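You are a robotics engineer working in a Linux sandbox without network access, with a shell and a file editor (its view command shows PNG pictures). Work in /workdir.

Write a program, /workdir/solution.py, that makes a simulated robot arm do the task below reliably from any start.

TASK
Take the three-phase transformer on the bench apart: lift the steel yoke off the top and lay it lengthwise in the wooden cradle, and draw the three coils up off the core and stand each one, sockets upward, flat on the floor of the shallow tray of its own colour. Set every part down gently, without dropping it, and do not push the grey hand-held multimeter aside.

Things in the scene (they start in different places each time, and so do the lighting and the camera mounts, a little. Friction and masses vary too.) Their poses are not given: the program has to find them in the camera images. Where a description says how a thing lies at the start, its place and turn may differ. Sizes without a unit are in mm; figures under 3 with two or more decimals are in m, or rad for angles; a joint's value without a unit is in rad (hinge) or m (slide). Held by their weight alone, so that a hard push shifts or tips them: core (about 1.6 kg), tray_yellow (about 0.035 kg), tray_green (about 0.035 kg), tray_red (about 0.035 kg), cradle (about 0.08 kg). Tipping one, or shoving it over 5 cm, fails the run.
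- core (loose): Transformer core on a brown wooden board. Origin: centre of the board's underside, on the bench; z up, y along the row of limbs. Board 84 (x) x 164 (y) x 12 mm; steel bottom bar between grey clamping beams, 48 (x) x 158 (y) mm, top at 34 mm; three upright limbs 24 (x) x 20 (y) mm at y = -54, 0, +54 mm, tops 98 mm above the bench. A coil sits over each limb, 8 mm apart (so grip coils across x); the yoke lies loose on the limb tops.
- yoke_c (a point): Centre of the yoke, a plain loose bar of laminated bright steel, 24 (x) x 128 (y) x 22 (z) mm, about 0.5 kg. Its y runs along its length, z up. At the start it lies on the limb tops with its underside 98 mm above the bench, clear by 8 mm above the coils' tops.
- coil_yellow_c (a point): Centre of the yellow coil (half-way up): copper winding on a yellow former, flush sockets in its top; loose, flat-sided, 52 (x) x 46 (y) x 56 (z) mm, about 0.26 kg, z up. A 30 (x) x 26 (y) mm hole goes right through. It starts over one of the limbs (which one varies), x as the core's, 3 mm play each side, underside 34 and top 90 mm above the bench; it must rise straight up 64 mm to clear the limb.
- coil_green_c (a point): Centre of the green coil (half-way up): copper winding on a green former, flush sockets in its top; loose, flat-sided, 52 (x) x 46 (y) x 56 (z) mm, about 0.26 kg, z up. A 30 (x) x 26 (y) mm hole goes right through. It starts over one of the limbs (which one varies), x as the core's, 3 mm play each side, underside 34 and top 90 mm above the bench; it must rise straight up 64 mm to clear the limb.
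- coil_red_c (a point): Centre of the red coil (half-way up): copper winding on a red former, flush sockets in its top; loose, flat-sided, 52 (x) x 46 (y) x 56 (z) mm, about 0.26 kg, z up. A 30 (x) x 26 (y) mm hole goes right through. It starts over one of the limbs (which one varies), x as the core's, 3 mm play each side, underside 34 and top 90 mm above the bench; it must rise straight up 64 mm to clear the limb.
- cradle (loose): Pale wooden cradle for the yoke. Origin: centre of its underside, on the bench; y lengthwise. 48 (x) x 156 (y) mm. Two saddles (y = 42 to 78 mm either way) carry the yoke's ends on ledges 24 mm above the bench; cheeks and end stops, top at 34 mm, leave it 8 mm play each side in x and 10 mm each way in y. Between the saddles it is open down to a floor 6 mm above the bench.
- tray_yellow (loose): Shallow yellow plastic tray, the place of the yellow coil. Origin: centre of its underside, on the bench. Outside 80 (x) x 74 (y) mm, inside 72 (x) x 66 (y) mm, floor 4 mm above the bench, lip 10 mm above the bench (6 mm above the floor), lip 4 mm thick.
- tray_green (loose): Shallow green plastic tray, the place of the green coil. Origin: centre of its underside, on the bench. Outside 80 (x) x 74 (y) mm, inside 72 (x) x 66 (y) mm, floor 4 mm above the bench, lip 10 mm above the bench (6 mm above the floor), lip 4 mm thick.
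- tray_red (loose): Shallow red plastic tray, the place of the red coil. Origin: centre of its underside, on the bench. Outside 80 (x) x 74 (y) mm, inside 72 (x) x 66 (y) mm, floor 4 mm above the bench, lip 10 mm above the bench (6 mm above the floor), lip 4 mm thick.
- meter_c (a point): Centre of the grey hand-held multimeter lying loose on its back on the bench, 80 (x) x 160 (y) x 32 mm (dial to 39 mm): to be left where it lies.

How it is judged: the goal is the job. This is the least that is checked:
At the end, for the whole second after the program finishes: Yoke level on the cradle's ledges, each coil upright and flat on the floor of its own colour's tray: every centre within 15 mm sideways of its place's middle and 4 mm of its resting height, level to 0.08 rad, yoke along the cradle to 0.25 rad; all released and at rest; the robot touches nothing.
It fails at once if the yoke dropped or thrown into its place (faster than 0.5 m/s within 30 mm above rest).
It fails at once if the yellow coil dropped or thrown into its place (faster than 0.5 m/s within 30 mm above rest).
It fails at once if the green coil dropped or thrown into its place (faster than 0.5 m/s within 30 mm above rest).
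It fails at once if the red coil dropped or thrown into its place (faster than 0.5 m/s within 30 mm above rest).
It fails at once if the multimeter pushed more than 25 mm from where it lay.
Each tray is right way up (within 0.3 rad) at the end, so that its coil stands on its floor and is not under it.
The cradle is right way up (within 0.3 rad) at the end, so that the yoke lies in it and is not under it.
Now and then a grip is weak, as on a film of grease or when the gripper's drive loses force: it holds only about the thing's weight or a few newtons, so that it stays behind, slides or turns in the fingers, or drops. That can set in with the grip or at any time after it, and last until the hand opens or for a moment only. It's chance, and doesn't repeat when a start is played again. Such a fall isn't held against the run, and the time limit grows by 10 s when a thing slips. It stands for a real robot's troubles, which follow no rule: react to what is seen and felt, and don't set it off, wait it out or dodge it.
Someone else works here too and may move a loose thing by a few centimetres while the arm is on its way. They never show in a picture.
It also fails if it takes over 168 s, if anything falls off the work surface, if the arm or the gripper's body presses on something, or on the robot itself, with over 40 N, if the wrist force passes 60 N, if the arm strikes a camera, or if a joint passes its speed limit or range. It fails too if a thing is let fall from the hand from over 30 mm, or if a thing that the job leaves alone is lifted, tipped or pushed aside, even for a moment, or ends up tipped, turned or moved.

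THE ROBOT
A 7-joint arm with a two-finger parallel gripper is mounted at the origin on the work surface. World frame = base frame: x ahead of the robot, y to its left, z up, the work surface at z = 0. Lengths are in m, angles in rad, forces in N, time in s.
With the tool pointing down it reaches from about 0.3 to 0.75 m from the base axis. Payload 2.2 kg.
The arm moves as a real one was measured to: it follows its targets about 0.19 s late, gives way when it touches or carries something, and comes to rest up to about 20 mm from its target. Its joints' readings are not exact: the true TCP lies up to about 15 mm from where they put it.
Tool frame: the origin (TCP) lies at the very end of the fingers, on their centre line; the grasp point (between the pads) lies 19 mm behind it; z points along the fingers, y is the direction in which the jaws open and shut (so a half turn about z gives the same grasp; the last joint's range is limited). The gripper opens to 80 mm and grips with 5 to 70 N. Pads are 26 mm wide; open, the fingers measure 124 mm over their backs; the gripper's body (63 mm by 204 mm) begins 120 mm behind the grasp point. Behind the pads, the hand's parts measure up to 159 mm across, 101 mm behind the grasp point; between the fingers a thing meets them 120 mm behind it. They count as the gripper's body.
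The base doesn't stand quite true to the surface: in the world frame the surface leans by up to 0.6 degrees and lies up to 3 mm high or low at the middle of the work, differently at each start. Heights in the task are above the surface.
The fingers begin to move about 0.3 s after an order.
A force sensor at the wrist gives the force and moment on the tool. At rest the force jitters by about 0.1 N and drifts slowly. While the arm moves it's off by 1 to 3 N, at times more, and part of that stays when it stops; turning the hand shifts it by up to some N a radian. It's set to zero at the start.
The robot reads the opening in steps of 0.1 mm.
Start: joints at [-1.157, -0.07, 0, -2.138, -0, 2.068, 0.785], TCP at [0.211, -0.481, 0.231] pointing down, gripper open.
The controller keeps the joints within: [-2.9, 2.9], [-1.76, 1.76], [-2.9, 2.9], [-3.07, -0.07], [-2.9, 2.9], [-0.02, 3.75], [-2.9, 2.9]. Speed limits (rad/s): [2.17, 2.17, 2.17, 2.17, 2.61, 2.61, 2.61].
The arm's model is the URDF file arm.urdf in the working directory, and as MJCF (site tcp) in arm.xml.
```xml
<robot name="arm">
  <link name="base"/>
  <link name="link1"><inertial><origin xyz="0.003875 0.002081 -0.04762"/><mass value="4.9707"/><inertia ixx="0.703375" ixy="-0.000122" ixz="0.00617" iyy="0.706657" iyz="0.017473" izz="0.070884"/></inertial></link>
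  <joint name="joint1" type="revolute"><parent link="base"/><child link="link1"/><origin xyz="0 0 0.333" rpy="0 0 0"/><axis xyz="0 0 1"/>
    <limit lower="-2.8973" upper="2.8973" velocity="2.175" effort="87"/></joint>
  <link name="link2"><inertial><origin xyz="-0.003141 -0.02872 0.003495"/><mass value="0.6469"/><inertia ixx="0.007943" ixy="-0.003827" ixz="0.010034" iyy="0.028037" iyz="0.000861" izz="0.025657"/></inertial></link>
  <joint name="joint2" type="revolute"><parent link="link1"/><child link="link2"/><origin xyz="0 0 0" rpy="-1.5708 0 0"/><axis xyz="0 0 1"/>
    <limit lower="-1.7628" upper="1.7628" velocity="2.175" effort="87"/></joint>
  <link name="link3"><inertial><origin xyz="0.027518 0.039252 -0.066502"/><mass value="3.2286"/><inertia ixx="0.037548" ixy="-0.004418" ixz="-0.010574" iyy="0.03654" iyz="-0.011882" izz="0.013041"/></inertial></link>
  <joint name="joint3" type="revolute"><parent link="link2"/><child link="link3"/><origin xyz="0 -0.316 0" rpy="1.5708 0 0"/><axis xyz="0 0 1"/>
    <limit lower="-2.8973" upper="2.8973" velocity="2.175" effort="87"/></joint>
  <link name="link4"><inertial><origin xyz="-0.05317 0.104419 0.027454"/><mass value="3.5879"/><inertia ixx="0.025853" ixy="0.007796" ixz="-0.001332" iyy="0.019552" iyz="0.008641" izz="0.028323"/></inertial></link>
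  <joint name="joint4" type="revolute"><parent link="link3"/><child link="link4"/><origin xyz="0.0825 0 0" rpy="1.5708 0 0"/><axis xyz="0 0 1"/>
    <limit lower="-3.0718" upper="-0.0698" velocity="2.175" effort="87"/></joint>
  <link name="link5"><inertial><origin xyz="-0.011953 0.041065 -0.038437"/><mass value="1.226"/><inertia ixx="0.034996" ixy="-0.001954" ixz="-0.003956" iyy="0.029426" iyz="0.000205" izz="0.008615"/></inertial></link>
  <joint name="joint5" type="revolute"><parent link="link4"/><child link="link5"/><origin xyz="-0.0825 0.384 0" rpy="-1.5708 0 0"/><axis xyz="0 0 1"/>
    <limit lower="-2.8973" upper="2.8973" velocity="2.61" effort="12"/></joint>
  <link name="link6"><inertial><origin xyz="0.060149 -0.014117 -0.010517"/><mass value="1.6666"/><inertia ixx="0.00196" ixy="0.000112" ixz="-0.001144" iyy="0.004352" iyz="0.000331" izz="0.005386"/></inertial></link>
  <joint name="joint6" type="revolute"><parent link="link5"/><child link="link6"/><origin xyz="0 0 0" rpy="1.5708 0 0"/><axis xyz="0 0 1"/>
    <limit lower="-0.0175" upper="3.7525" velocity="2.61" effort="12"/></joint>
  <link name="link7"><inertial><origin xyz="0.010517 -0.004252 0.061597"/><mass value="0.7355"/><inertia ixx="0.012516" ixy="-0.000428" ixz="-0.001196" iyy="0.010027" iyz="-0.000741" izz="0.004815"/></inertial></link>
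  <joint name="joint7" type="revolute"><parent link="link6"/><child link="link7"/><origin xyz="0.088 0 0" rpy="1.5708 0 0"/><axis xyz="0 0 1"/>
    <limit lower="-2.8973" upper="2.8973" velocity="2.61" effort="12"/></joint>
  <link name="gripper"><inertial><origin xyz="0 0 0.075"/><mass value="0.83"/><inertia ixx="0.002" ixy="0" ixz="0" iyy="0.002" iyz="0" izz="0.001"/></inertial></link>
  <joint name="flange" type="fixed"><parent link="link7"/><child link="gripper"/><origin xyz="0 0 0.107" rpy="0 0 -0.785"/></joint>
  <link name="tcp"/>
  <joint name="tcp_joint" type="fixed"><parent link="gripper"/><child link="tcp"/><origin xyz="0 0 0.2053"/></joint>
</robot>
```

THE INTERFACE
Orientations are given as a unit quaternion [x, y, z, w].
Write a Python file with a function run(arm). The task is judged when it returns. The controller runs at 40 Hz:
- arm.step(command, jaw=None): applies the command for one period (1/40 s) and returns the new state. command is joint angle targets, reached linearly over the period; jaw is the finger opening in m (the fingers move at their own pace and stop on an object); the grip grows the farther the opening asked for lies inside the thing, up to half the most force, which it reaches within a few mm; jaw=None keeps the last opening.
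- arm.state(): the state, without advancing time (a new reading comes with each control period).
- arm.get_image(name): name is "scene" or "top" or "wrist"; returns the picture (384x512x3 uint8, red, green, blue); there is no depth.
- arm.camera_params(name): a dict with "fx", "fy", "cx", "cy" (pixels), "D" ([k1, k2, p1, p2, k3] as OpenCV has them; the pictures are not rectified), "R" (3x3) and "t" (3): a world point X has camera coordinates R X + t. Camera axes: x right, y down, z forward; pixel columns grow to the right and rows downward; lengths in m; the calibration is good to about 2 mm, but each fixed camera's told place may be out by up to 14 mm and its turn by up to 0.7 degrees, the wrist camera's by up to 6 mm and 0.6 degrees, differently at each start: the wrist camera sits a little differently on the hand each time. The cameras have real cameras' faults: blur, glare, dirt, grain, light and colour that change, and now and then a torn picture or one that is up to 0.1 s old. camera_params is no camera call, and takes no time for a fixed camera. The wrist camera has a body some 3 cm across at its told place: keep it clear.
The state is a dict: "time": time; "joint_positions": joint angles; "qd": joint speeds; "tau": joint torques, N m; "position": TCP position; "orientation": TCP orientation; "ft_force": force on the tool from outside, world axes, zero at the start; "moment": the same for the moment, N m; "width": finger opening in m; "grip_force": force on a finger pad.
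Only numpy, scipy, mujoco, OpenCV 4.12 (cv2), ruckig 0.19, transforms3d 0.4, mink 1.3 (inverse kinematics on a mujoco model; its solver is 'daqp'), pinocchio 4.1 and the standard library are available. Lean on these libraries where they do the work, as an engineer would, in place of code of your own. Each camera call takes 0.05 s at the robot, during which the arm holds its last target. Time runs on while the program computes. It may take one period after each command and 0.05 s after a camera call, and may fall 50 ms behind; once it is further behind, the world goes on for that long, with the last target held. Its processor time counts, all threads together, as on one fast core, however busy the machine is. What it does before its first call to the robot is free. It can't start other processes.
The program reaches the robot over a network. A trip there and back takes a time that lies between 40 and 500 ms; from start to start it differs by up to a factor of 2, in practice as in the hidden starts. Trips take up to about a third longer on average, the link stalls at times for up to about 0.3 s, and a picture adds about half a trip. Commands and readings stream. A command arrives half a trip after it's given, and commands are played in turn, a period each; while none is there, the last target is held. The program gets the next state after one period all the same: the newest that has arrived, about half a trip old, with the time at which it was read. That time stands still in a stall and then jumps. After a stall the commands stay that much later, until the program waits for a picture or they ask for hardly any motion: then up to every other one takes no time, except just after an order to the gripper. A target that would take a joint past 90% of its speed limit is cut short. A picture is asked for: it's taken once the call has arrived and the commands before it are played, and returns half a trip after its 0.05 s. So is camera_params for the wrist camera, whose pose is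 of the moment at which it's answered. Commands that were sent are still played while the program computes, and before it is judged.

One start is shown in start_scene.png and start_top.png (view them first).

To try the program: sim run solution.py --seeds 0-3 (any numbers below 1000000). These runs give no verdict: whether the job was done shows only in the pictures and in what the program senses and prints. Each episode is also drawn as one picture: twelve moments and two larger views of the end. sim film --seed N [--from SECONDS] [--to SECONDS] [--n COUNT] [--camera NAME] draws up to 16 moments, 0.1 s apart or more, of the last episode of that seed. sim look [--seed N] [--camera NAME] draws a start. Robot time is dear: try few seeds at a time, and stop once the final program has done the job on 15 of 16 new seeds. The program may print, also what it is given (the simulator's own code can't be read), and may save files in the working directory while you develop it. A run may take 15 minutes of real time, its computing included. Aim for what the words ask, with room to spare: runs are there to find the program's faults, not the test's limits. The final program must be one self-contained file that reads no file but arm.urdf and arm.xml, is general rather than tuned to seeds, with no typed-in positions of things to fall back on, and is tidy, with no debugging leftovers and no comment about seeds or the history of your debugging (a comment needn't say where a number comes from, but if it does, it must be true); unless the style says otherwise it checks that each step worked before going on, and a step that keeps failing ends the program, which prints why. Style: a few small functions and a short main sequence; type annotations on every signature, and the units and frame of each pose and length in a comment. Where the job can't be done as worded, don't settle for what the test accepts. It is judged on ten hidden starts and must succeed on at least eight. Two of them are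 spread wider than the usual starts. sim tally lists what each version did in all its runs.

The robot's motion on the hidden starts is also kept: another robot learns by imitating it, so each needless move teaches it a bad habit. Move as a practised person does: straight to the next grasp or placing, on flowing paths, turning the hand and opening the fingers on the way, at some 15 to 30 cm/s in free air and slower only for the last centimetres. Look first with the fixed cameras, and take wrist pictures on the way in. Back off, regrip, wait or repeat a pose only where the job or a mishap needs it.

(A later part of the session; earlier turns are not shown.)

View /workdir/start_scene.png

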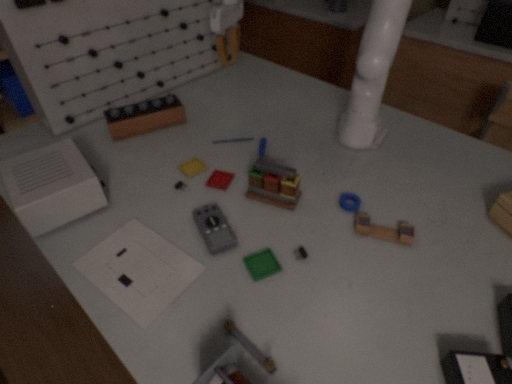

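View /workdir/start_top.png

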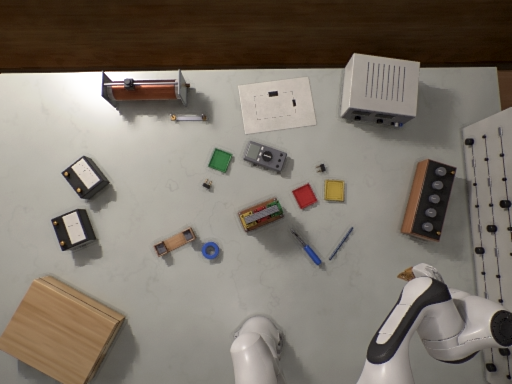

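```bash
cd /workdir && awk 'length>100' solution.py; grep -n print solution.py; wc -l solution.py; cat solution.py | sed -n 1,480p
```

```bash
cd /workdir && sed -n 481,1000p solution.py; sim tally
```

```text
245:    footprint = eye + rays * (height - eye[2]) / rays[:, 2:]
247:    cells = np.ceil(np.abs(footprint - centre)[:, :2].max(0) / cell).astype(int) + halo
544:        print("The fingers are hard to see; going by the wrist camera's told mount.")
936:            print(f"{job.part}: {why}")
963:        print(f"Stopped: {why}")
964 solution.py
"""Take the three-phase transformer apart: the yoke into its cradle, each coil into its tray.

The fixed cameras find everything roughly. A wrist picture on the way in to each grasp and
each placing gives the exact pose relative to the hand, and the wrist force finds the floor.

Units are m, rad, N and s unless a comment says otherwise. A `pose` is a 4x4 matrix from a
thing's own frame to the world (base) frame. A `hand` is (x, y, z, yaw, pitch) of the TCP in
the world frame: pointing down, turned by yaw about world z and by pitch about the jaw axis.
"""
from contextlib import suppress
from dataclasses import dataclass, replace
from itertools import permutations, product
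from typing import Any, Callable, Iterable, Iterator, Optional, Sequence

import cv2
import mink
import mujoco
import numpy as np
from ruckig import InputParameter, Ruckig, Trajectory
from scipy.ndimage import maximum_filter
from scipy.spatial.transform import Rotation

Array = np.ndarray
State = dict[str, Any]
Match = Callable[[Array, Array, Array, Array], Array]
cv2.setNumThreads(1)


class StepFailed(Exception):
    """A step did not work; the message says why."""


class NotSeen(StepFailed):
    """A wrist picture did not show what it should; one from further back may."""


# ---------------------------------------------------------------- things

COLOURS = {"yellow": (0.85, 0.68, 0.10), "green": (0.14, 0.45, 0.16), "red": (0.65, 0.08, 0.08)}
BENCH, STEEL, DARK = (1.0, 1.0, 1.0), (0.5, 0.5, 0.53), (0.25, 0.25, 0.26)  # RGB, bench = 1
WOOD, BROWN, COPPER = (0.9, 0.6, 0.35), (0.45, 0.22, 0.1), (0.55, 0.28, 0.1)
LIMB_Y = (-0.054, 0.0, 0.054)  # m, core frame
CORNERS = np.array(list(product((-1, 1), repeat=3)), float)
CUBE_GRID = np.array(list(product(np.linspace(-0.42, 0.42, 5), repeat=3)))  # within a unit cube


@dataclass(eq=False)
class Thing:
    name: str
    boxes: Array  # one row per box: centre and half size (m, own frame), RGB
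    pose: Array

    def corners(self) -> Array:
        """The corners of all its boxes (m, world frame)."""
        own = self.boxes[:, None, :3] + CORNERS * self.boxes[:, None, 3:6]
        return apply(self.pose, own.reshape(-1, 3))

    def size(self) -> Array:
        """Extent along its own axes (m)."""
        return np.ptp(replace(self, pose=np.eye(4)).corners(), axis=0)


def make_pose(position: Sequence[float], rotvec: Sequence[float] = (0, 0, 0)) -> Array:
    pose = np.eye(4)
    pose[:3, :3], pose[:3, 3] = Rotation.from_rotvec(rotvec).as_matrix(), position
    return pose


def apply(pose: Array, points: Array) -> Array:
    return points @ pose[:3, :3].T + pose[:3, 3]


def yaw_of(pose: Array) -> float:
    return float(np.arctan2(pose[1, 0], pose[0, 0]))


def nearest_angle(angle: float, period: float, wanted: float) -> float:
    """The angle plus the whole number of periods that brings it closest to `wanted`."""
    return angle + period * round((wanted - angle) / period)


def moved(group: Sequence[Thing], shift: Sequence[float], turn: float = 0.0) -> list[Thing]:
    """Copies, turned about the vertical through the first one and shifted (m, world frame)."""
    pivot = group[0].pose[:3, 3]
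    motion = make_pose(pivot + shift, (0, 0, turn)) @ make_pose(-pivot)
    return [replace(thing, pose=motion @ thing.pose) for thing in group]


def turned(group: Sequence[Thing], turns: Iterable[float]) -> list[list[Thing]]:
    return [moved(group, (0, 0, 0), turn) for turn in turns]


def build(name: str, position: Sequence[float], *rows: tuple) -> Thing:
    """A thing from boxes (x, y, bottom, top, size in x, size in y, RGB), in mm in its frame."""
    boxes = [[x / 1e3, y / 1e3, (low + top) / 2e3, dx / 2e3, dy / 2e3, (top - low) / 2e3, *rgb]
             for x, y, low, top, dx, dy, rgb in rows]
    return Thing(name, np.array(boxes), make_pose(position))


def make_transformer(order: Sequence[str]) -> list[Thing]:
    """Core, yoke and the coils in the given order of colours, assembled at the origin."""
    core = build("core", (0, 0, 0), (0, 0, 0, 12, 84, 164, BROWN), (0, 0, 12, 34, 48, 158, STEEL),
                 *[(0, 1e3 * y, 34, 98, 24, 20, STEEL) for y in LIMB_Y])
    yoke = build("yoke", (0, 0, 0.109), (0, 0, -11, 11, 24, 128, STEEL))
    coils = [build(f"{colour} coil", (0, y, 0.062), (0, 0, 23, 28, 52, 46, COLOURS[colour]),
                   (0, 0, -28, -23, 52, 46, COLOURS[colour]), (0, 0, -23, 23, 52, 46, COPPER),
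                   (0, 0, -28.1, 28.1, 30, 26, DARK)) for colour, y in zip(order, LIMB_Y)]
    return [core, yoke, *coils]


def make_tray(colour: str) -> Thing:
    rgb = COLOURS[colour]
    return build(f"{colour} tray", (0, 0, 0), (0, 0, 0, 4, 80, 74, rgb),
                 *[(38 * s, 0, 4, 10, 4, 74, rgb) for s in (-1, 1)],
                 *[(0, 35 * s, 4, 10, 72, 4, rgb) for s in (-1, 1)])


def make_cradle() -> Thing:
    saddles = [row for s in (-1, 1) for row in (
        (0, 60 * s, 6, 23, 48, 36, WOOD), (0, 58 * s, 23, 24, 40, 32, DARK),
        (0, 76 * s, 23, 34, 40, 4, WOOD), (22, 60 * s, 23, 34, 4, 36, WOOD),
        (-22, 60 * s, 23, 34, 4, 36, WOOD))]
    return build("cradle", (0, 0, 0), (0, 0, 0, 6, 48, 156, WOOD), *saddles)


def make_meter() -> Thing:
    return build("multimeter", (0, 0, 0), (0, 0, 0, 32, 80, 160, STEEL))


# ---------------------------------------------------------------- vision

FINGER_RGB = (0.6, 0.36, 0.12)
MISS = 1e6  # the depth of a ray that hits nothing


@dataclass
class View:
    features: Array  # per pixel: two chroma values and a log brightness
    clear: Array  # per pixel: 1 where nothing known hides the bench
    intrinsics: Array
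    pose: Array  # camera frame to world frame

    def project(self, points: Array) -> Array:
        """Pixels of points given in m in the world frame."""
        rays = (points - self.pose[:3, 3]) @ self.pose[:3, :3] @ self.intrinsics.T
        return rays[..., :2] / np.maximum(rays[..., 2:], 1e-3)

    def without(self, outlines: Iterable[Array]) -> "View":
        """The view with the convex hull of each set of points (m, world frame) masked out."""
        clear = self.clear.copy()
        for points in outlines:
            hull = cv2.convexHull(self.project(points).round().astype(np.int32))
            cv2.fillConvexPoly(clear, hull, 0)
            cv2.polylines(clear, [hull], True, 0, 5)
        return replace(self, clear=clear)


def colour_features(rgb: Array) -> Array:
    """Chroma, which shadows hardly change, and a lightly weighted log brightness."""
    red, green, blue = np.moveaxis(rgb, -1, 0)
    total = red + green + blue + 1.5
    return np.stack([(red - green) / total, ((red + green) / 2 - blue) / total,
                     0.12 * np.log(total / 4.5)], -1).astype(np.float32)


def make_view(image: Array, params: dict[str, Any], pose: Array) -> View:
    """Undistort a picture and balance its colours on the bench, which fills its middle."""
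    intrinsics = np.array([[params["fx"], 0, params["cx"]], [0, params["fy"], params["cy"]],
                           [0, 0, 1]])
    rgb = cv2.GaussianBlur(cv2.medianBlur(image, 3).astype(np.float32), (0, 0), 0.6)
    if np.any(params["D"]):
        rgb = cv2.undistort(rgb, intrinsics, np.asarray(params["D"]))
    rgb /= np.maximum(np.percentile(rgb[80:240:4, 100:412:4], 65, axis=(0, 1)), 1)
    return View(colour_features(rgb), np.ones(image.shape[:2], np.float32), intrinsics, pose)


def camera_pose(params: dict[str, Any]) -> Array:
    pose = np.eye(4)
    pose[:3, :3], pose[:3, 3] = params["R"], params["t"]
    return np.linalg.inv(pose)


def sample(image: Array, pixels: Array) -> Array:
    """Bilinear values at a 2-D array of pixels; zero outside the picture."""
    return cv2.remap(image, pixels.astype(np.float32), None, cv2.INTER_LINEAR)


def raycast(group: Sequence[Thing], eye: Array, targets: Array) -> tuple[Array, Array]:
    """Where rays from eye to targets (m, world) first hit, 1 being the target; and the RGB."""
    depths = []
    for thing in group:
        start = (eye - thing.pose[:3, 3]) @ thing.pose[:3, :3]
        slowness = (1 / ((targets - eye) @ thing.pose[:3, :3] + 1e-12)).T.astype(np.float32)
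        middle = (thing.boxes[:, :3, None] - start[:, None]).astype(np.float32) * slowness
        half = thing.boxes[:, 3:6, None].astype(np.float32) * np.abs(slowness)
        enter, leave = (middle - half).max(1), (middle + half).min(1)
        depths.append(np.where(enter < leave, enter, np.inf))
    depths = np.vstack([*depths, np.full(len(targets), MISS, np.float32)])
    palette = np.vstack([*(thing.boxes[:, 6:] for thing in group), BENCH])
    return depths.min(0), palette[depths.argmin(0)]


def height_under(things: Sequence[Thing], points: Array, bench: float) -> float:
    """The highest top (m, world frame) of the things, or the bench, at the points' x and y."""
    eye = np.array([*points[:, :2].mean(0), bench + 20])
    depth, _ = raycast(things, eye, points * (1, 1, 0) + (0, 0, bench))
    return bench + 20 * (1 - min(float(depth.min()), 1.0))


def plane_grid(centre: Array, cells: Array, cell: float) -> Array:
    """Points (m, world frame) on a level grid that runs `cells` each way from its centre."""
    x, y = np.meshgrid(*(np.arange(-n, n + 1) * cell for n in cells), indexing="ij")
    return centre + np.stack([x, y, np.zeros_like(x)], -1)


def colour_match(seen: Array, clear: Array, drawn: Array, window: Array) -> Array:
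    """Normalised correlation of a drawing's colours with the seen ones, for every shift."""
    power = (drawn ** 2).sum(-1)
    energy = (seen ** 2).sum(-1) * clear + 0.02 ** 2 * clear
    shown = np.maximum(cv2.matchTemplate(clear, power, cv2.TM_CCORR), 0.3 * power.sum())
    found = np.maximum(cv2.matchTemplate(energy, window, cv2.TM_CCORR), 1e-3)
    return cv2.matchTemplate(seen * clear[..., None], drawn, cv2.TM_CCORR) / np.sqrt(shown * found)


def outline_match(seen: Array, clear: Array, drawn: Array, window: Array) -> Array:
    """How well edge directions agree for every shift, whatever the colours on their sides."""
    def directions(features: Array) -> Array:
        x, y = (cv2.Sobel(features, -1, *order) for order in ((1, 0), (0, 1)))
        doubled = np.stack([(x * x - y * y).sum(-1), (2 * x * y).sum(-1)], -1)
        return doubled / ((x * x + y * y).sum(-1, keepdims=True) + 0.05 ** 2)

    wanted = directions(drawn) * window[..., None]
    shown = directions(seen) * clear[..., None]
    return cv2.matchTemplate(shown, wanted, cv2.TM_CCORR) / (wanted ** 2).sum()


def match_scores(view: View, guesses: Sequence[list[Thing]], reach: Array, cell: float,
                 match: Match = colour_match) -> Array:
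    """Score each guess for shifts of up to `reach` cells of `cell` (m) along world x and y."""
    eye, first = view.pose[:3, 3], guesses[0]
    height = np.mean([apply(t.pose, t.boxes[:, :3] + t.boxes[:, 3:6] * (0, 0, 1))[:, 2].mean()
                      for t in first])
    centre = np.append(first[0].pose[:2, 3], height)
    rays = np.vstack([thing.corners() for guess in guesses for thing in guess]) - eye
    footprint = eye + rays * (height - eye[2]) / rays[:, 2:]
    halo = round(0.012 / cell)
    cells = np.ceil(np.abs(footprint - centre)[:, :2].max(0) / cell).astype(int) + halo
    pixels = view.project(plane_grid(centre, cells + reach, cell))
    seen, clear = sample(view.features, pixels), sample(view.clear, pixels)
    grid = plane_grid(centre, cells, cell)
    scores = []
    for guess in guesses:
        depth, rgb = raycast(guess, eye, grid.reshape(-1, 3))
        window = maximum_filter((depth < MISS).reshape(grid.shape[:2]), 2 * halo + 1)
        scores.append(match(seen, clear, colour_features(rgb).reshape(grid.shape),
                            window.astype(np.float32)))
    return np.array(scores)


def peaks(scores: Array, guesses: Sequence[list[Thing]], cell: float,
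          count: int) -> list[tuple[list[Thing], float]]:
    """The best guesses, moved to the highest separate peaks of their scores; and those scores."""
    best = scores.max(0)
    spots = sorted(np.argwhere(best == maximum_filter(best, 5)), key=lambda s: -best[s[0], s[1]])
    middle = np.array(best.shape) // 2
    return [(moved(guesses[scores[:, i, j].argmax()], np.append(((i, j) - middle) * cell, 0)),
             float(best[i, j])) for i, j in spots[:count]]


def search(view: View, guesses: Sequence[list[Thing]], radius: float, cell: float,
           count: int = 1, match: Match = colour_match) -> list[tuple[list[Thing], float]]:
    """The best matches within `radius` (m) of where the guesses stand."""
    scores = match_scores(view, guesses, np.full(2, round(radius / cell)), cell, match)
    return peaks(scores, guesses, cell, count)


def along(start: Array, end: Array, spacing: float) -> Array:
    """Rows of (point, direction) on a line, without its ends."""
    length = np.linalg.norm(end - start)
    inner = np.linspace(start, end, int(length / spacing) + 2)[1:-1]
    return np.hstack([inner, np.broadcast_to((end - start) / length, inner.shape)])


def image_normals(view: View, edges: Array) -> Array:
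    step = view.project(edges[:, :3] + 1e-3 * edges[:, 3:6]) - view.project(edges[:, :3])
    return step[:, ::-1] * (-1, 1) / (np.linalg.norm(step, axis=1, keepdims=True) + 1e-9)


def visible_edges(view: View, thing: Thing, group: Sequence[Thing]) -> Array:
    """Rows of (point, direction, expected feature step) on its visible edges; m, world frame."""
    lines = [along(box[:3] + a * box[3:6], box[:3] + b * box[3:6], 0.003) for box in thing.boxes
             for a in CORNERS for b in CORNERS if np.sum(a != b) == 1 and b.sum() > a.sum()]
    own, eye = np.vstack(lines), view.pose[:3, 3]
    edges = np.hstack([apply(thing.pose, own[:, :3]), own[:, 3:] @ thing.pose[:3, :3].T])
    unmasked = sample(view.clear, view.project(edges[None, :, :3]))[0] > 0.9
    edges = edges[unmasked & (raycast(group, eye, edges[:, :3])[0] > 0.997)]
    across = image_normals(view, edges) @ view.pose[:3, :2].T * 0.0015
    after, before = (colour_features(raycast(group, eye, edges[:, :3] + side * across)[1])
                     for side in (1, -1))
    return np.hstack([edges, after - before])[np.linalg.norm(after - before, axis=1) > 0.03]


def fit_edges(view: View, edges: Array, modes: Array,
              radii: Sequence[float]) -> tuple[Array, Array]:
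    """Amounts of each mode (a 1-sigma motion of every edge point, m) that lay the edges on the
    picture's, searching within `radii` pixels in turn. Also whether each point found its edge."""
    amounts, normals = np.zeros(len(modes)), image_normals(view, edges)
    origin = view.project(edges[:, :3])
    slopes = (view.project(edges[:, :3] + modes) - view.project(edges[:, :3] - modes)) / 2
    rates = (slopes * normals).sum(-1).T
    contrast = edges[:, 6:] / np.linalg.norm(edges[:, 6:], axis=1, keepdims=True)
    grey = np.abs(contrast[:, 2]) > 0.9
    for radius in radii:
        offsets = np.arange(-radius, radius + 0.1, 0.25)
        pixels = view.project(edges[:, :3] + np.tensordot(amounts, modes, 1))
        line = pixels[:, None] + offsets[:, None] * normals[:, None]
        step = (sample(view.features, line + normals[:, None])
                - sample(view.features, line - normals[:, None]))
        response = (step * contrast[:, None]).sum(-1)
        response[grey] = np.abs(response[grey])  # steel may look lighter or darker than the bench
        best = (response * np.exp(-0.5 * (offsets / radius) ** 2)).argmax(1)
        strength = response[np.arange(len(best)), best]
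        weight = np.clip(strength / 0.03, 0, 1) * (sample(view.clear, line).min(1) > 0.9)
        gap = offsets[best] + ((pixels - origin) * normals).sum(1)
        for _ in range(6):  # least squares, reweighted against points that found a wrong edge
            trust = 0.15 * weight / (1 + (3 * (rates @ amounts - gap) / radius) ** 2)
            amounts = np.linalg.solve(rates.T * trust @ rates + np.eye(len(modes)),
                                      rates.T @ (trust * gap))
    return amounts, (weight > 0.3) & (np.abs(rates @ amounts - gap) < 1.0)


def rigid_modes(points: Array, frame: Array, sigma: Array) -> Array:
    """Motions of the points for shifts along (m) and turns about (rad) the axes of a frame."""
    axes = frame[:3, :3].T[:, None]
    motions = np.vstack([np.broadcast_to(axes, (3, *points.shape)),
                         np.cross(axes, points - frame[:3, 3])])
    return motions * sigma[:, None, None]


def rigid_motion(frame: Array, twist: Array) -> Array:
    return frame @ make_pose(twist[:3], twist[3:]) @ np.linalg.inv(frame)


def refine(view: View, group: Sequence[Thing], sigma: Array, others: Sequence[Thing] = (),
           axes: Array = np.eye(3),
           radii: Sequence[float] = (5, 3, 2)) -> tuple[list[Thing], float]:
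    """Move the group as one, by about `sigma` (m, rad) in the given axes, onto the picture's
    edges; `others` stay put. Returns it and the share of its edge points that were found."""
    edges = np.vstack([visible_edges(view, thing, [*group, *others]) for thing in group])
    if len(edges) < 12:
        return list(group), 0.0
    frame = make_pose(group[0].pose[:3, 3], Rotation.from_matrix(axes).as_rotvec())
    amounts, found = fit_edges(view, edges, rigid_modes(edges[:, :3], frame, sigma), radii)
    motion = rigid_motion(frame, amounts * sigma)
    return [replace(thing, pose=motion @ thing.pose) for thing in group], float(found.mean())


def finger_points(side: int, width: float, rows: Sequence[Sequence[float]]) -> Array:
    """Points (m, tool frame) on a finger from rows of (x, distance behind the pad, z) in mm."""
    x, back, z = np.transpose(rows) / 1e3
    return np.stack([x, side * (width / 2 + back), z], 1)


def finger_outlines(tool: Array, narrow: float, wide: float) -> list[Array]:
    """Points (m, world frame) around each finger, for any opening between the two given (m)."""
    rows = [(x, back, z) for x in (-13, 13)
            for back, z in ((0, 0), (24, -45), (33, -65), (45, -125), (0, -150))]
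    return [apply(tool, np.vstack([finger_points(side, w, rows) for w in (narrow, wide)]))
            for side in (-1, 1)]


def fit_mount(view: View, width: float) -> tuple[Array, float]:
    """The wrist camera's pose in the tool frame, from the fingers' outlines in a view whose
    pose is the told one in that frame. Also the share of the outline that was found."""
    back = [(12.3, 0.5, 0), (12.3, 22.7, -45), (12.3, 29.8, -65)]
    left = finger_points(-1, width, [*back[::-1], (12.3, 0, 0), (-12.3, 0, 0), (-12.3, 0, -95)])
    right = finger_points(1, width, [(12.3, 0, -95), (12.3, 0, 0), *back])
    edges = np.vstack([along(a, b, 0.0025) for outline in (left, right)
                       for a, b in zip(outline, outline[1:])])
    inward = colour_features(np.array(FINGER_RGB)) * (1, 1, 0.3)
    edges = np.hstack([edges, np.tile(inward, (len(edges), 1))])
    sigma = np.array([0.008, 0.008, 0.008, 0.01, 0.01, 0.015])  # m, rad, camera axes
    modes = rigid_modes(edges[:, :3], view.pose, sigma)
    amounts, found = fit_edges(view, edges, modes, (12, 8, 5, 3, 2))
    return np.linalg.inv(rigid_motion(view.pose, amounts * sigma)) @ view.pose, float(found.mean())


# ---------------------------------------------------------------- motion

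DT = 0.025  # s, control period
FAST, BRISK = 0.28, 0.18  # m/s: in free air, and between things
WARY, CREEP = 0.06, 0.025  # m/s: towards a fallen part, and feeling for a floor
OPEN = 0.08  # m, widest finger opening
# The arm acts as springs and dampers on its joints and its flange, with dry friction in the
# joints and a little too much gravity compensation.
JOINT_SPRING = np.diag([40.0, 30, 50, 25, 35, 25, 10])  # N m/rad
JOINT_DAMPER = np.diag([4.0, 6, 5, 5, 3, 2, 1])  # N m s/rad
FLANGE_SPRING = np.diag([400.0, 400, 400, 15, 15, 15])  # N/m, N m/rad
FLANGE_DAMPER = np.diag([37.0, 37, 37, 2, 2, 2])  # N s/m, N m s/rad
FRICTION = np.array([0.85, 1.05, 0.0, 0.85, 0.3, 0.65, 0.5])  # N m
GRAVITY_ERROR = np.array([0, 0.05, 0, 0.05, 0, 0, 0])  # share of the gravity torque


@dataclass
class Leg:
    """A straight piece of a path. The next leg sets in when this one has `blend` (m) to go."""
    hand: Array
    speed: float = FAST
    blend: float = 0.0
    jaw: Optional[float] = None  # m, opening ordered when the leg begins


def hand_pose(hand: Array) -> Array:
    turn = Rotation.from_euler("ZYX", (hand[3], hand[4], np.pi))
    return make_pose(hand[:3], turn.as_rotvec())


def at_height(hand: Array, z: float) -> Array:
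    return np.array([hand[0], hand[1], z, hand[3], hand[4]])


def progress(length: float, speed: float) -> Array:
    """Distance covered (m) after each period of a jerk-limited move from rest to rest."""
    goal, trajectory = InputParameter(1), Trajectory(1)
    goal.target_position, goal.max_velocity = [length], [speed]
    goal.max_acceleration, goal.max_jerk = [0.8], [4.0]
    Ruckig(1).calculate(goal, trajectory)
    times = np.arange(DT, trajectory.duration + DT, DT)
    return np.array([trajectory.at_time(t)[0][0] for t in times])


def plan(start: Array, legs: Sequence[Leg]) -> tuple[Array, list[int]]:
    """One hand per period along the overlapping legs, and the period in which each begins."""
    moves, begins, begin, previous = [], [], 0, start
    for leg in legs:
        change = leg.hand - previous
        length = max(np.linalg.norm(change[:3]), 0.2 * np.linalg.norm(change[3:]), 1e-4)
        covered = progress(length, leg.speed)
        moves.append(covered[:, None] / length * change)
        begins.append(begin)
        begin += int(np.sum(length - covered > leg.blend + 1e-9))
        previous = leg.hand
    ticks = np.arange(max(b + len(move) for b, move in zip(begins, moves)))
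    return start + sum(move[np.clip(ticks - b, 0, len(move) - 1)] * (ticks >= b)[:, None]
                       for b, move in zip(begins, moves)), begins


class Robot:
    """The arm with inverse kinematics, feed-forward for its softness, and its wrist camera."""

    def __init__(self, arm: Any) -> None:
        self.model = mujoco.MjModel.from_xml_path("arm.xml")
        self.ik = mink.Configuration(self.model)
        self.goal = mink.FrameTask("tcp", "site", 1.0, 1.0)
        self.posture = mink.PostureTask(self.model, [0, 0, 0.05, 0, 0, 0, 0])
        self.posture.set_target(np.zeros(7))
        self.limits = [mink.ConfigurationLimit(self.model, min_distance_from_limits=0.1)]
        self.arm, self.state = arm, arm.state()
        self.ik.update(self.state["joint_positions"])
        self.hand = np.array([*self.state["position"], yaw_of(self.tool()), 0.0])  # as planned
        self.velocity, self.sliding = np.zeros(7), np.zeros(7)
        self.stopped_at = self.state["position"]  # m, world frame: where `move` last had to brake
        self.jaw = OPEN  # m, opening asked for
        self.weight = self.support = 0.0  # N: carried, and made up for so far
        self.lens = arm.camera_params("wrist")
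        self.mount = np.linalg.inv(self.tool()) @ camera_pose(self.lens)  # camera in tool frame

    def tool(self) -> Array:
        """The tool's pose by the latest joint readings."""
        turn = Rotation.from_quat(self.state["orientation"])
        return make_pose(self.state["position"], turn.as_rotvec())

    def step(self, hand: Array) -> None:
        """Lead the arm to `hand` within one period."""
        self.hand = hand
        self.goal.set_target(mink.SE3.from_matrix(hand_pose(hand)))
        velocity = mink.solve_ik(self.ik, [self.goal, self.posture], DT, "daqp", damping=1e-5,
                                 limits=self.limits)
        self.ik.integrate_inplace(velocity, DT)
        self.state = self.arm.step(self.ik.q + self.lead(velocity), self.jaw)
```

```text

    def lead(self, velocity: Array) -> Array:
        """How far (rad) the joint targets must run ahead for the arm to keep to the plan."""
        data, jacobian, inertial = self.ik.data, np.zeros((6, 7)), np.zeros(7)
        mujoco.mj_forward(self.model, data)
        mujoco.mj_jacBody(self.model, data, jacobian[:3], jacobian[3:],
                          self.model.body("gripper").id)
        change = 0.5 * (velocity - self.velocity)
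        self.velocity += change
        mujoco.mj_mulM(self.model, data, inertial, change / DT)
        self.sliding = np.clip(self.sliding + np.clip(velocity * DT / 0.001, -0.3, 0.3), -1, 1)
        self.support += 0.2 * (self.weight - self.support)
        torque = (inertial + (JOINT_DAMPER + jacobian.T @ FLANGE_DAMPER @ jacobian) @ velocity
                  + FRICTION * self.sliding + GRAVITY_ERROR * data.qfrc_bias
                  + jacobian[2] * self.support)
        return np.linalg.solve(JOINT_SPRING + jacobian.T @ FLANGE_SPRING @ jacobian, torque)

    def move(self, legs: Sequence[Leg], stop: Optional[Callable[[State], bool]] = None) -> bool:
        """Follow the legs to their end (True), or brake once `stop` holds twice running (False)."""
        path, begins = plan(self.hand, legs)
        alarms = 0
        for tick, hand in enumerate(path):
            for leg, begin in zip(legs, begins):
                if begin == tick and leg.jaw is not None:
                    self.jaw = leg.jaw
            stride = hand - self.hand
            self.step(hand)
            alarms = alarms + 1 if stop and stop(self.state) else 0
            if alarms == 2:
                self.stopped_at = self.state["position"]
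                periods = 2 + int(np.linalg.norm(stride[:3]) / DT / 0.03)
                for share in np.linspace(1, 0, periods + 1)[1:]:
                    self.step(self.hand + share * stride)
                return False
        return True

    def hold(self, seconds: float, until: Optional[Callable[[State], bool]] = None) -> None:
        for _ in range(round(seconds / DT)):
            self.step(self.hand)
            if until and until(self.state):
                return

    def fixed_view(self, name: str) -> View:
        params = self.arm.camera_params(name)
        return make_view(self.arm.get_image(name), params, camera_pose(params))

    def wrist_view(self) -> View:
        """A picture from the hand at rest, with the fingers masked out."""
        self.hold(0.1)
        widths = [self.state["width"], self.jaw]
        image = self.arm.get_image("wrist")
        self.state = self.arm.state()
        fingers = finger_outlines(self.tool(), min(widths[0], self.state["width"]), max(widths))
        return make_view(image, self.lens, self.tool() @ self.mount).without(fingers)

    def calibrate(self) -> None:
        """Correct the wrist camera's mount from where it sees the fingers."""
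        for _ in range(3):
            view = make_view(self.arm.get_image("wrist"), self.lens, self.mount)
            mount, found = fit_mount(view, self.state["width"])
            if found > 0.7:
                self.mount = mount
                return
        print("The fingers are hard to see; going by the wrist camera's told mount.")


# ---------------------------------------------------------------- finding things

WORK_CENTRE, WORK_REACH = (0.5, 0.0, 0.0), (0.32, 0.6)  # m, world: the bench within arm's reach
TURNS = np.arange(-0.45, 0.46, 0.15)  # rad, tried around a thing's last known yaw
ALL_TURNS = np.arange(-np.pi / 2, np.pi / 2, np.pi / 20)  # rad; a half turn changes nothing
# How far a fit may move a thing: shifts (m) along and turns (rad) about three axes.
LEVEL = np.array([0.004, 0.004, 0.003, 0, 0, 0.06])  # world axes, standing level
SEATED = np.array([0.0015, 0.0015, 0, 0, 0, 0.02])  # world axes, in its place on the core
FALLEN = np.array([0.004, 0.004, 0.008, 0.02, 0.02, 0.06])  # world axes, lying anyhow
IN_HAND = np.array([0.003, 0, 0.004, 0, 0.06, 0])  # tool axes, between the pads


@dataclass
class Job:
    """One part and its place."""
    part: str
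    place: str
    weight: float  # N
    room: tuple[float, float]  # m, half the inside of the place along its own x and y
    rest_height: float  # m, of the part's centre in its place's frame
    lift_height: float  # m, of the part's underside above the bench as it leaves the core
    view_offset: tuple[float, float]  # m, tool x and y: where the place shows past the held part
    grip: Optional[Array] = None  # the part's pose in the tool frame while it is held
    lost_at: Optional[Array] = None  # m, world frame: where to look for it after a slip


@dataclass
class World:
    things: dict[str, Thing]
    on_core: list[str]  # the core itself, then the parts that are still in their seats on it
    seen_close: bool = False  # whether the wrist camera has seen the core yet

    def stack(self) -> list[Thing]:
        return [self.things[name] for name in self.on_core]

    def besides(self, name: str) -> list[Thing]:
        return [thing for thing in self.things.values() if thing.name != name]

    def update(self, group: Iterable[Thing]) -> None:
        self.things.update({thing.name: thing for thing in group})

    def unseat(self, name: str) -> None:
        self.on_core = [other for other in self.on_core if other != name]

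    def bench(self) -> float:
        """Height of the bench (m, world frame)."""
        return float(self.things["core"].pose[2, 3])


def survey_one(views: Sequence[View], models: Sequence[list[Thing]]) -> tuple[list[Thing], float]:
    """Find the best of the models anywhere on the bench, where top and scene views agree."""
    cell = 0.008
    guesses = [moved(model, WORK_CENTRE, turn) for model in models for turn in ALL_TURNS[::2]]
    reach = np.round(np.divide(WORK_REACH, cell)).astype(int)
    top, scene = (trust * match_scores(view, guesses, reach, cell)
                  for view, trust in zip(views, (1.0, 0.6)))
    top_near, scene_near = (maximum_filter(scores.max(0), 9) for scores in (top, scene))
    by_top, by_scene = top + scene_near, scene + top_near
    use_top = top.flat[by_top.argmax()] > scene.flat[by_scene.argmax()]
    view, scores = (views[0], by_top) if use_top else (views[1], by_scene)
    turns = [turn + side for turn in np.arange(-0.2, 0.21, 0.1) for side in (0, np.pi / 2)]
    rough, _ = peaks(scores, guesses, cell, 1)[0]
    return search(view, turned(rough, turns), 0.01, 0.002)[0]


def survey(robot: Robot) -> World:
    """Everything that the job needs, as the fixed cameras show it."""
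    wanted = [[make_transformer(order) for order in permutations(COLOURS)],
              *([[make_tray(colour)]] for colour in COLOURS), [[make_cradle()]], [[make_meter()]]]
    world = World({}, [thing.name for thing in wanted[0][0]])
    for _ in range(3):
        views = [robot.fixed_view("top"), robot.fixed_view("scene")]
        for models in wanted:
            known = [thing.corners() for thing in world.things.values()]
            group, score = survey_one([view.without(known) for view in views], models)
            if score > 0.4:
                world.update(group)
        settled = [*world.things, "multimeter"]  # which only matters if a part falls beside it
        wanted = [models for models in wanted if models[0][0].name not in settled]
        if not wanted:
            return world
    raise StepFailed(f"the fixed cameras do not show the {wanted[0][0][0].name}")


def locate(view: View, guesses: Sequence[list[Thing]], radius: float,
           sigma: Array = LEVEL) -> list[Thing]:
    """The exact poses of the guess that a wrist view shows within `radius` (m) of its place."""
    best, quality = guesses[0], 0.0
    for group, _ in search(view, guesses, radius, 0.004, 3):
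        group, score = search(view, turned(group, (-0.07, 0, 0.07)), 0.006, 0.002)[0]
        for _ in range(2):
            group, found = refine(view, group, sigma)
        if score * found > quality:
            best, quality = group, score * found
        if quality > 0.5:
            break
    if quality < 0.36:
        raise NotSeen(f"the {best[0].name} is not clearly in view")
    return best


def locate_stack(view: View, world: World) -> None:
    """Update the core and what is on it. The first close look also settles the order of the
    coils, and corrects the fixed camera's error for all the other things."""
    if world.seen_close:
        world.update(locate(view, turned(world.stack(), TURNS[1:-1]), 0.07))
        return
    core = world.things["core"].pose
    models = [[replace(thing, pose=core @ thing.pose) for thing in make_transformer(order)]
              for order in permutations(COLOURS)]
    guesses = [guess for model in models for guess in turned(model, TURNS[1:-1])]
    stack = locate(view, guesses, 0.07, LEVEL * (1, 1, 3, 1, 1, 1))
    error = np.clip(stack[0].pose[:3, 3] - core[:3, 3], -0.03, 0.03)
    world.update(moved(list(world.things.values()), error) + stack)
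    world.seen_close = True


def locate_seated(view: View, world: World, job: Job) -> bool:
    """Update the part within its play on the core; whether it is seen there."""
    try:
        locate_stack(view, world)
    except NotSeen:
        if job.lost_at is None:
            raise
        return False
    others = [thing for thing in world.stack() if thing.name != job.part]
    part, found = refine(view, [world.things[job.part]], SEATED, others, radii=(3, 2))
    world.update(part)
    return found > (0.3 if job.lost_at is None else 0.65)


def plausible(view: View, part: Thing, others: Sequence[Thing], bench: float) -> bool:
    """Whether a fallen part could lie there: within reach, held up by something, and a better
    explanation of the colours there than the other things alone."""
    points = apply(part.pose, CUBE_GRID * part.size())
    pixels = view.project(points[None])
    seen = (sample(view.features, pixels) * sample(view.clear, pixels)[..., None]).ravel()

    def unexplained(group: Sequence[Thing]) -> float:
        drawn = colour_features(raycast(group, view.pose[:3, 3], points)[1]).ravel()
        return seen @ seen - max(seen @ drawn, 0) ** 2 / (drawn @ drawn + 1e-9)

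    held_up = part.corners()[:, 2].min() < height_under(others, points, bench) + 0.015
    return bool(held_up and 0.25 < np.linalg.norm(part.pose[:2, 3]) < 0.8
                and unexplained([part]) < 0.75 * unexplained(others))


def stray_fits(view: View, guesses: Sequence[list[Thing]], radius: float,
               others: Sequence[Thing], bench: float) -> Iterator[tuple[Thing, float]]:
    """Fits of a fallen part within `radius` (m) of the guesses, with their share of edges found."""
    matches = search(view, guesses, radius, 0.003, 30, outline_match)
    for part in [part for (part,), _ in matches if plausible(view, part, others, bench)][:8]:
        for _ in range(2):
            (part,), found = refine(view, [part], FALLEN, others)
        shown = len(visible_edges(view, part, [part, *others]))
        whole = visible_edges(replace(view, clear=np.ones_like(view.clear)), part, [part])
        yield part, found * np.sqrt(min(shown / max(len(whole), 1), 1))


def locate_stray(view: View, world: World, job: Job, radius: float) -> None:
    """Find a part within `radius` (m) of where it was lost: on the bench or on other things."""
    with suppress(NotSeen):  # the fall may have shoved its place
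        world.update(locate(view, turned([world.things[job.place]], TURNS), 0.1))
    part, others, bench = world.things[job.part], world.besides(job.part), world.bench()
    stances = [((0, 0, 0), rise) for rise in (0.003, 0.03, 0.065, 0.095)]  # rad, m above the bench
    if job.part != "yoke":
        stances += [((np.pi / 2, 0, 0), -0.003), ((0, np.pi / 2, 0), 0.0)]
    poses = [make_pose((*job.lost_at[:2], bench + part.size()[2] / 2 + rise), tilt)
             for tilt, rise in stances]
    fits = [fit for pose in poses for fit in stray_fits(
        view, turned([replace(part, pose=pose)], ALL_TURNS), radius, others, bench)]
    part, found = max(fits, key=lambda fit: fit[1], default=(part, 0.0))
    if found < 0.55:
        raise NotSeen("it is not to be seen where it fell")
    job.lost_at = part.pose[:3, 3]
    world.update([part])


def sockets_up(view: View, coil: Thing) -> bool:
    """Whether a coil stands upright, with sockets breaking the colour of its upper corners."""
    def roughness(x: float, y: float) -> float:
        patch = plane_grid(np.array([x, y, 0.028]), np.array([3, 3]), 0.0012)
        return sample(view.features, view.project(apply(coil.pose, patch))).std((0, 1)).sum()

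    corners = [roughness(0.02 * x, 0.017 * y) for x, y in product((-1, 1), repeat=2)]
    sides = [roughness(x, y) for x, y in ((0.0205, 0), (-0.0205, 0), (0, 0.018), (0, -0.018))]
    return bool(coil.pose[2, 2] > 0.7 and np.median(corners) > 1.5 * np.median(sides))


def locate_held(view: View, tool: Array, world: World, job: Job) -> None:
    """Correct the part's pose in the tool frame if the view shows that it has slid or turned."""
    def fit(slide: float, pitch: float) -> tuple[Array, float]:
        start = rigid_motion(make_pose(job.grip[:3, 3]), np.array([0, 0, slide, 0, pitch, 0]))
        part = replace(world.things[job.part], pose=tool @ start @ job.grip)
        (part,), found = refine(view, [part], IN_HAND, [world.things[job.place]], tool[:3, :3])
        return np.linalg.inv(tool) @ part.pose, found

    grip, found = fit(0.0, 0.0)
    if found < 0.6:
        other, score = max((fit(*start) for start in product((0, 0.012, 0.024), (-0.3, 0, 0.3))),
                           key=lambda result: result[1])
        if score > found + 0.15:
            grip, found = other, score
    change = np.abs(grip - job.grip)
    if found > 0.5 and (change[0, 3] > 0.004 or change[2, 3] > 0.007 or change[0, 2] > 0.1):
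        job.grip = grip


def inside(part: Thing, place: Thing, job: Job) -> bool:
    """Whether the part, seen from above, lies within the walls of its place."""
    corners = apply(np.linalg.inv(place.pose), part.corners())
    return bool(np.all(np.abs(corners[:, :2]) < np.add(job.room, 0.001)))


# ---------------------------------------------------------------- the job

GRIP_DEPTH = 0.009  # m, how far the fingertips go below a part's centre
SQUEEZE = 0.01  # m, how far inside a part the fingers are asked to close


def hand_yaw(yaw: float, position: Array, current: float) -> float:
    """Of the two yaws for one grasp, the nearer, unless the last joint has little room for it."""
    middle = np.arctan2(position[1], position[0]) + np.pi / 4
    return nearest_angle(yaw, np.pi, np.clip(current, middle - 1.1, middle + 1.1))


def grasp_hand(world: World, job: Job, current_yaw: float) -> Array:
    """The hand that grips the part across its x; or its y, if a fallen coil is freer there."""
    part = world.things[job.part]
    centre = part.pose[:3, 3]
    hands = [np.array([*centre[:2], max(centre[2] - GRIP_DEPTH, world.bench() + 0.003),
                       hand_yaw(yaw_of(part.pose) + turn, centre, current_yaw), 0.0])
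             for turn in (np.pi / 2, 0.0)]
    if job.part in world.on_core or job.part == "yoke":
        return hands[0]
    fingers = np.array(list(product((-0.013, 0, 0.013), (-0.06, -0.04, 0.04, 0.06), (0,))))
    return min(hands, key=lambda hand: max(hand[2], height_under(
        world.besides(job.part), apply(hand_pose(hand), fingers), world.bench())))


def placing_hand(world: World, job: Job, current_yaw: float) -> Array:
    """The hand that holds the part level at rest in the middle of its place."""
    place = world.things[job.place].pose
    target = place[:3, 3] + (0, 0, job.rest_height)
    hand = np.array([0, 0, 0, 0, -np.arctan2(job.grip[0, 2], -job.grip[2, 2])])
    hand[3] = hand_yaw(yaw_of(place) - yaw_of(hand_pose(hand) @ job.grip), target, current_yaw)
    hand[:3] = target - apply(hand_pose(hand), job.grip[:3, 3])
    return hand


def look_from(robot: Robot, above: Array) -> View:
    """Rise and swing over to the hand `above`, opening the fingers on the way; take a picture."""
    rise = [Leg(at_height(robot.hand, above[2]), blend=0.06)] if robot.hand[2] < above[2] else []
    robot.move([*rise, Leg(above, jaw=OPEN)])
    robot.hold(0.6, lambda state: state["width"] > OPEN - 0.015)
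    return robot.wrist_view()


def approach(robot: Robot, world: World, job: Job, stand_off: float) -> None:
    """Come in above the part, `stand_off` (m) higher than usual, and see exactly where it is."""
    height = max(thing.corners()[:, 2].max() for thing in world.stack()) + 0.04 + stand_off
    yaw = robot.hand[3] if world.seen_close else np.pi / 2  # leaves the last joint room both ways
    if job.part in world.on_core:
        view = look_from(robot, at_height(grasp_hand(world, job, yaw), height))
        if locate_seated(view, world, job):
            return
        world.unseat(job.part)
        job.lost_at = world.things[job.part].pose[:3, 3]
    behind = job.lost_at[:2] - 0.04 * np.array([np.cos(yaw), np.sin(yaw)])  # clear of the fingers
    locate_stray(look_from(robot, np.array([*behind, height + 0.07, yaw, 0.0])), world, job, 0.18)
    view = look_from(robot, at_height(grasp_hand(world, job, yaw), height))
    locate_stray(view, world, job, 0.012)
    if job.part != "yoke" and not sockets_up(view, world.things[job.part]):
        raise StepFailed("it has toppled over, and this program cannot stand it up again")


def grasp(robot: Robot, world: World, job: Job) -> None:
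    """Go down around the part, closing the fingers as the hand arrives."""
    part, rest = world.things[job.part], robot.state["ft_force"]
    hand = grasp_hand(world, job, robot.hand[3])
    narrow, wide = min(part.size()[:2]), part.size()[0]
    opening = min(OPEN, wide + 0.028)
    down = Leg(hand, BRISK, 0.01) if job.part in world.on_core else Leg(hand, WARY)
    legs = [Leg(at_height(hand, robot.hand[2]), BRISK, 0.01, opening), down,
            Leg(hand, jaw=narrow - SQUEEZE)]
    arrived = robot.move(legs, lambda state: np.linalg.norm(state["ft_force"] - rest) > 8)
    if arrived:
        robot.hold(2.0, lambda state: state["width"] < wide + 0.004)
        robot.hold(0.3, lambda state: state["grip_force"] > 30)
    firm = robot.state["grip_force"] > 25 and narrow - 0.006 < robot.state["width"] < wide + 0.004
    if not (arrived and firm):
        robot.jaw, job.lost_at = opening, part.pose[:3, 3]
        robot.hold(0.5)
        raise StepFailed("the grip is not firm" if arrived else "the fingers ran into something")
    job.grip = np.linalg.inv(hand_pose(hand)) @ make_pose((0, 0, 0), (0, 0, yaw_of(part.pose)))
    job.grip[:3, 3] = apply(np.linalg.inv(robot.tool()), part.pose[:3, 3]) * (1, 0, 1)
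    job.lost_at, robot.weight = None, job.weight


def move_holding(robot: Robot, world: World, job: Job, legs: Sequence[Leg],
                 stop: Callable[[State], bool] = lambda state: False) -> bool:
    """Like `Robot.move`, but gives up if the fingers close on nothing."""
    def empty(state: State) -> bool:
        return bool(state["width"] < robot.jaw + 0.004)

    finished = robot.move(legs, lambda state: empty(state) or stop(state))
    if not empty(robot.state):
        return finished
    job.lost_at = robot.stopped_at if not finished else robot.state["position"]
    job.grip, robot.weight = None, 0.0
    if np.linalg.norm((job.lost_at - world.things[job.part].pose[:3, 3])[:2]) > 0.04:
        world.unseat(job.part)
    raise StepFailed("it slipped out of the fingers")


def carry(robot: Robot, world: World, job: Job, stand_off: float) -> None:
    """Lift the part clear and swing it over to above its place, `stand_off` (m) further back
    and higher than usual, and see exactly where the place is."""
    part = world.things[job.part]
    goal = placing_hand(world, job, robot.hand[3])
    goal[:3] -= hand_pose(goal)[:3, :2] @ np.add(job.view_offset, (stand_off, 0))
    on_bench = world.bench() + job.grip[2, 3] + part.size()[2] / 2  # TCP height, were it standing
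    beyond_core = np.linalg.norm(goal[:2] - world.things["core"].pose[:2, 3]) - 0.1
    glide = np.clip(beyond_core - part.size()[1] / 2, 0, 0.12)
    high = on_bench + job.lift_height
    low = max(high - 0.4 * glide, on_bench + 0.095 + stand_off)
    move_holding(robot, world, job, [Leg(at_height(robot.hand, high), BRISK, 0.02),
                                     Leg(at_height(goal, high), FAST, glide),
                                     Leg(at_height(goal, low), 0.1)])
    world.unseat(job.part)
    view = robot.wrist_view()
    locate_held(view, robot.tool(), world, job)
    view = view.without([replace(part, pose=robot.tool() @ job.grip).corners()])
    guesses = turned([world.things[job.place]], ALL_TURNS if stand_off else TURNS)
    world.update(locate(view, guesses, 0.07 + stand_off))


def lower(robot: Robot, world: World, job: Job) -> float:
    """Lower the part until the wrist feels it stand; how much higher (m) than expected that is."""
    goal, rest = placing_hand(world, job, robot.hand[3]), robot.state["ft_force"][2]

    def touched(state: State) -> bool:
        limit = 3.0 if state["position"][2] < goal[2] + 0.015 else 6.0
        return bool(state["ft_force"][2] - rest > limit)

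    legs = [Leg(at_height(goal, robot.hand[2]), BRISK, 0.03),
            Leg(at_height(goal, goal[2] + 0.014), BRISK, 0.012),
            Leg(at_height(goal, goal[2] - 0.025), CREEP)]
    if move_holding(robot, world, job, legs, touched):
        raise StepFailed(f"no floor was felt in the {job.place}")
    return float(robot.state["position"][2] - goal[2])


def check_landing(robot: Robot, world: World, job: Job, height_error: float, again: bool) -> None:
    """Before letting go, make sure by a picture and by the height of the touch (m) that the part
    stands in its place. Coming down `again` at the right height outweighs a poor picture."""
    view = robot.wrist_view()
    part = replace(world.things[job.part], pose=robot.tool() @ job.grip)
    (place,), found = refine(view, [world.things[job.place]], LEVEL, [part])
    needed = 0.65 if abs(height_error) > 0.004 else 0.0 if again else 0.3
    if found < needed or not inside(part, place, job):
        raise StepFailed(f"it came down off the middle of the {job.place}")
    world.update([part, place])


def release(robot: Robot, job: Job) -> None:
    """Open the fingers a little while easing off the push on the floor."""
    opening = robot.state["width"] + 0.013
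    job.grip, robot.weight = None, 0.0
    robot.move([Leg(at_height(robot.hand, robot.state["position"][2] - 0.001), jaw=opening)])
    robot.hold(1.0, lambda state: state["grip_force"] < 30)


def transfer(robot: Robot, world: World, job: Job) -> None:
    """Bring one part to its place, carrying on from wherever a failed step left it."""
    stand_off = 0.0  # m, how much further back to look from
    for attempt in range(6):
        try:
            if job.grip is None:
                approach(robot, world, job, stand_off)
                if inside(world.things[job.part], world.things[job.place], job):
                    return
                grasp(robot, world, job)
                stand_off = 0.0
            carry(robot, world, job, stand_off)
            check_landing(robot, world, job, lower(robot, world, job), attempt > 0)
            release(robot, job)
            return
        except StepFailed as why:
            print(f"{job.part}: {why}")
            stand_off = min(stand_off + 0.04, 0.08) if isinstance(why, NotSeen) else 0.0
    raise StepFailed(f"the {job.part} could not be brought to the {job.place}")


def make_jobs(world: World) -> list[Job]:
    """The yoke, then the coils; the farthest tray comes last, as it needs no way back. The lift
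    heights let a part clear the limbs even if it has slid to the very ends of the fingers."""
    yoke = Job("yoke", "cradle", weight=4.9, room=(0.02, 0.074), rest_height=0.035,
               lift_height=0.142, view_offset=(0.015, 0.015))
    coils = [Job(f"{colour} coil", f"{colour} tray", weight=2.55, room=(0.036, 0.033),
                 rest_height=0.032, lift_height=0.14, view_offset=(0.012, 0.0))
             for colour in COLOURS]
    core = world.things["core"].pose[:3, 3]
    coils.sort(key=lambda job: np.linalg.norm(world.things[job.place].pose[:3, 3] - core))
    return [yoke, *coils]


def run(arm: Any) -> None:
    robot = Robot(arm)
    try:
        robot.calibrate()
        world = survey(robot)
        for job in make_jobs(world):
            transfer(robot, world, job)
        robot.move([Leg(at_height(robot.hand, robot.hand[2] + 0.07))])
    except StepFailed as why:
        print(f"Stopped: {why}")
    robot.hold(0.3)
version 1, dev/cap.py: 2 runs, on seeds 0-1; peak wrist force 0 N, highest fall 0 mm, largest shift of a thing to be left alone 0 mm
version 2, dev/ex1.py: 1 runs, on seeds 1; peak wrist force 1 N, highest fall 0 mm, largest shift of a thing to be left alone 0 mm
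version 3, dev/rec.py: 14 runs, on seeds 1-14; peak wrist force 11 N, highest fall 0 mm, largest shift of a thing to be left alone 0 mm
version 4, dev/inj.py: 4 runs, on seeds 5-8; peak wrist force 42 N, highest fall 104 mm, largest shift of a thing to be left alone 142 mm
version 5, dev/inj.py: 7 runs, on seeds 15-21; peak wrist force 25 N, highest fall 74 mm, largest shift of a thing to be left alone 57 mm
The program as it stands hasn't run.
```

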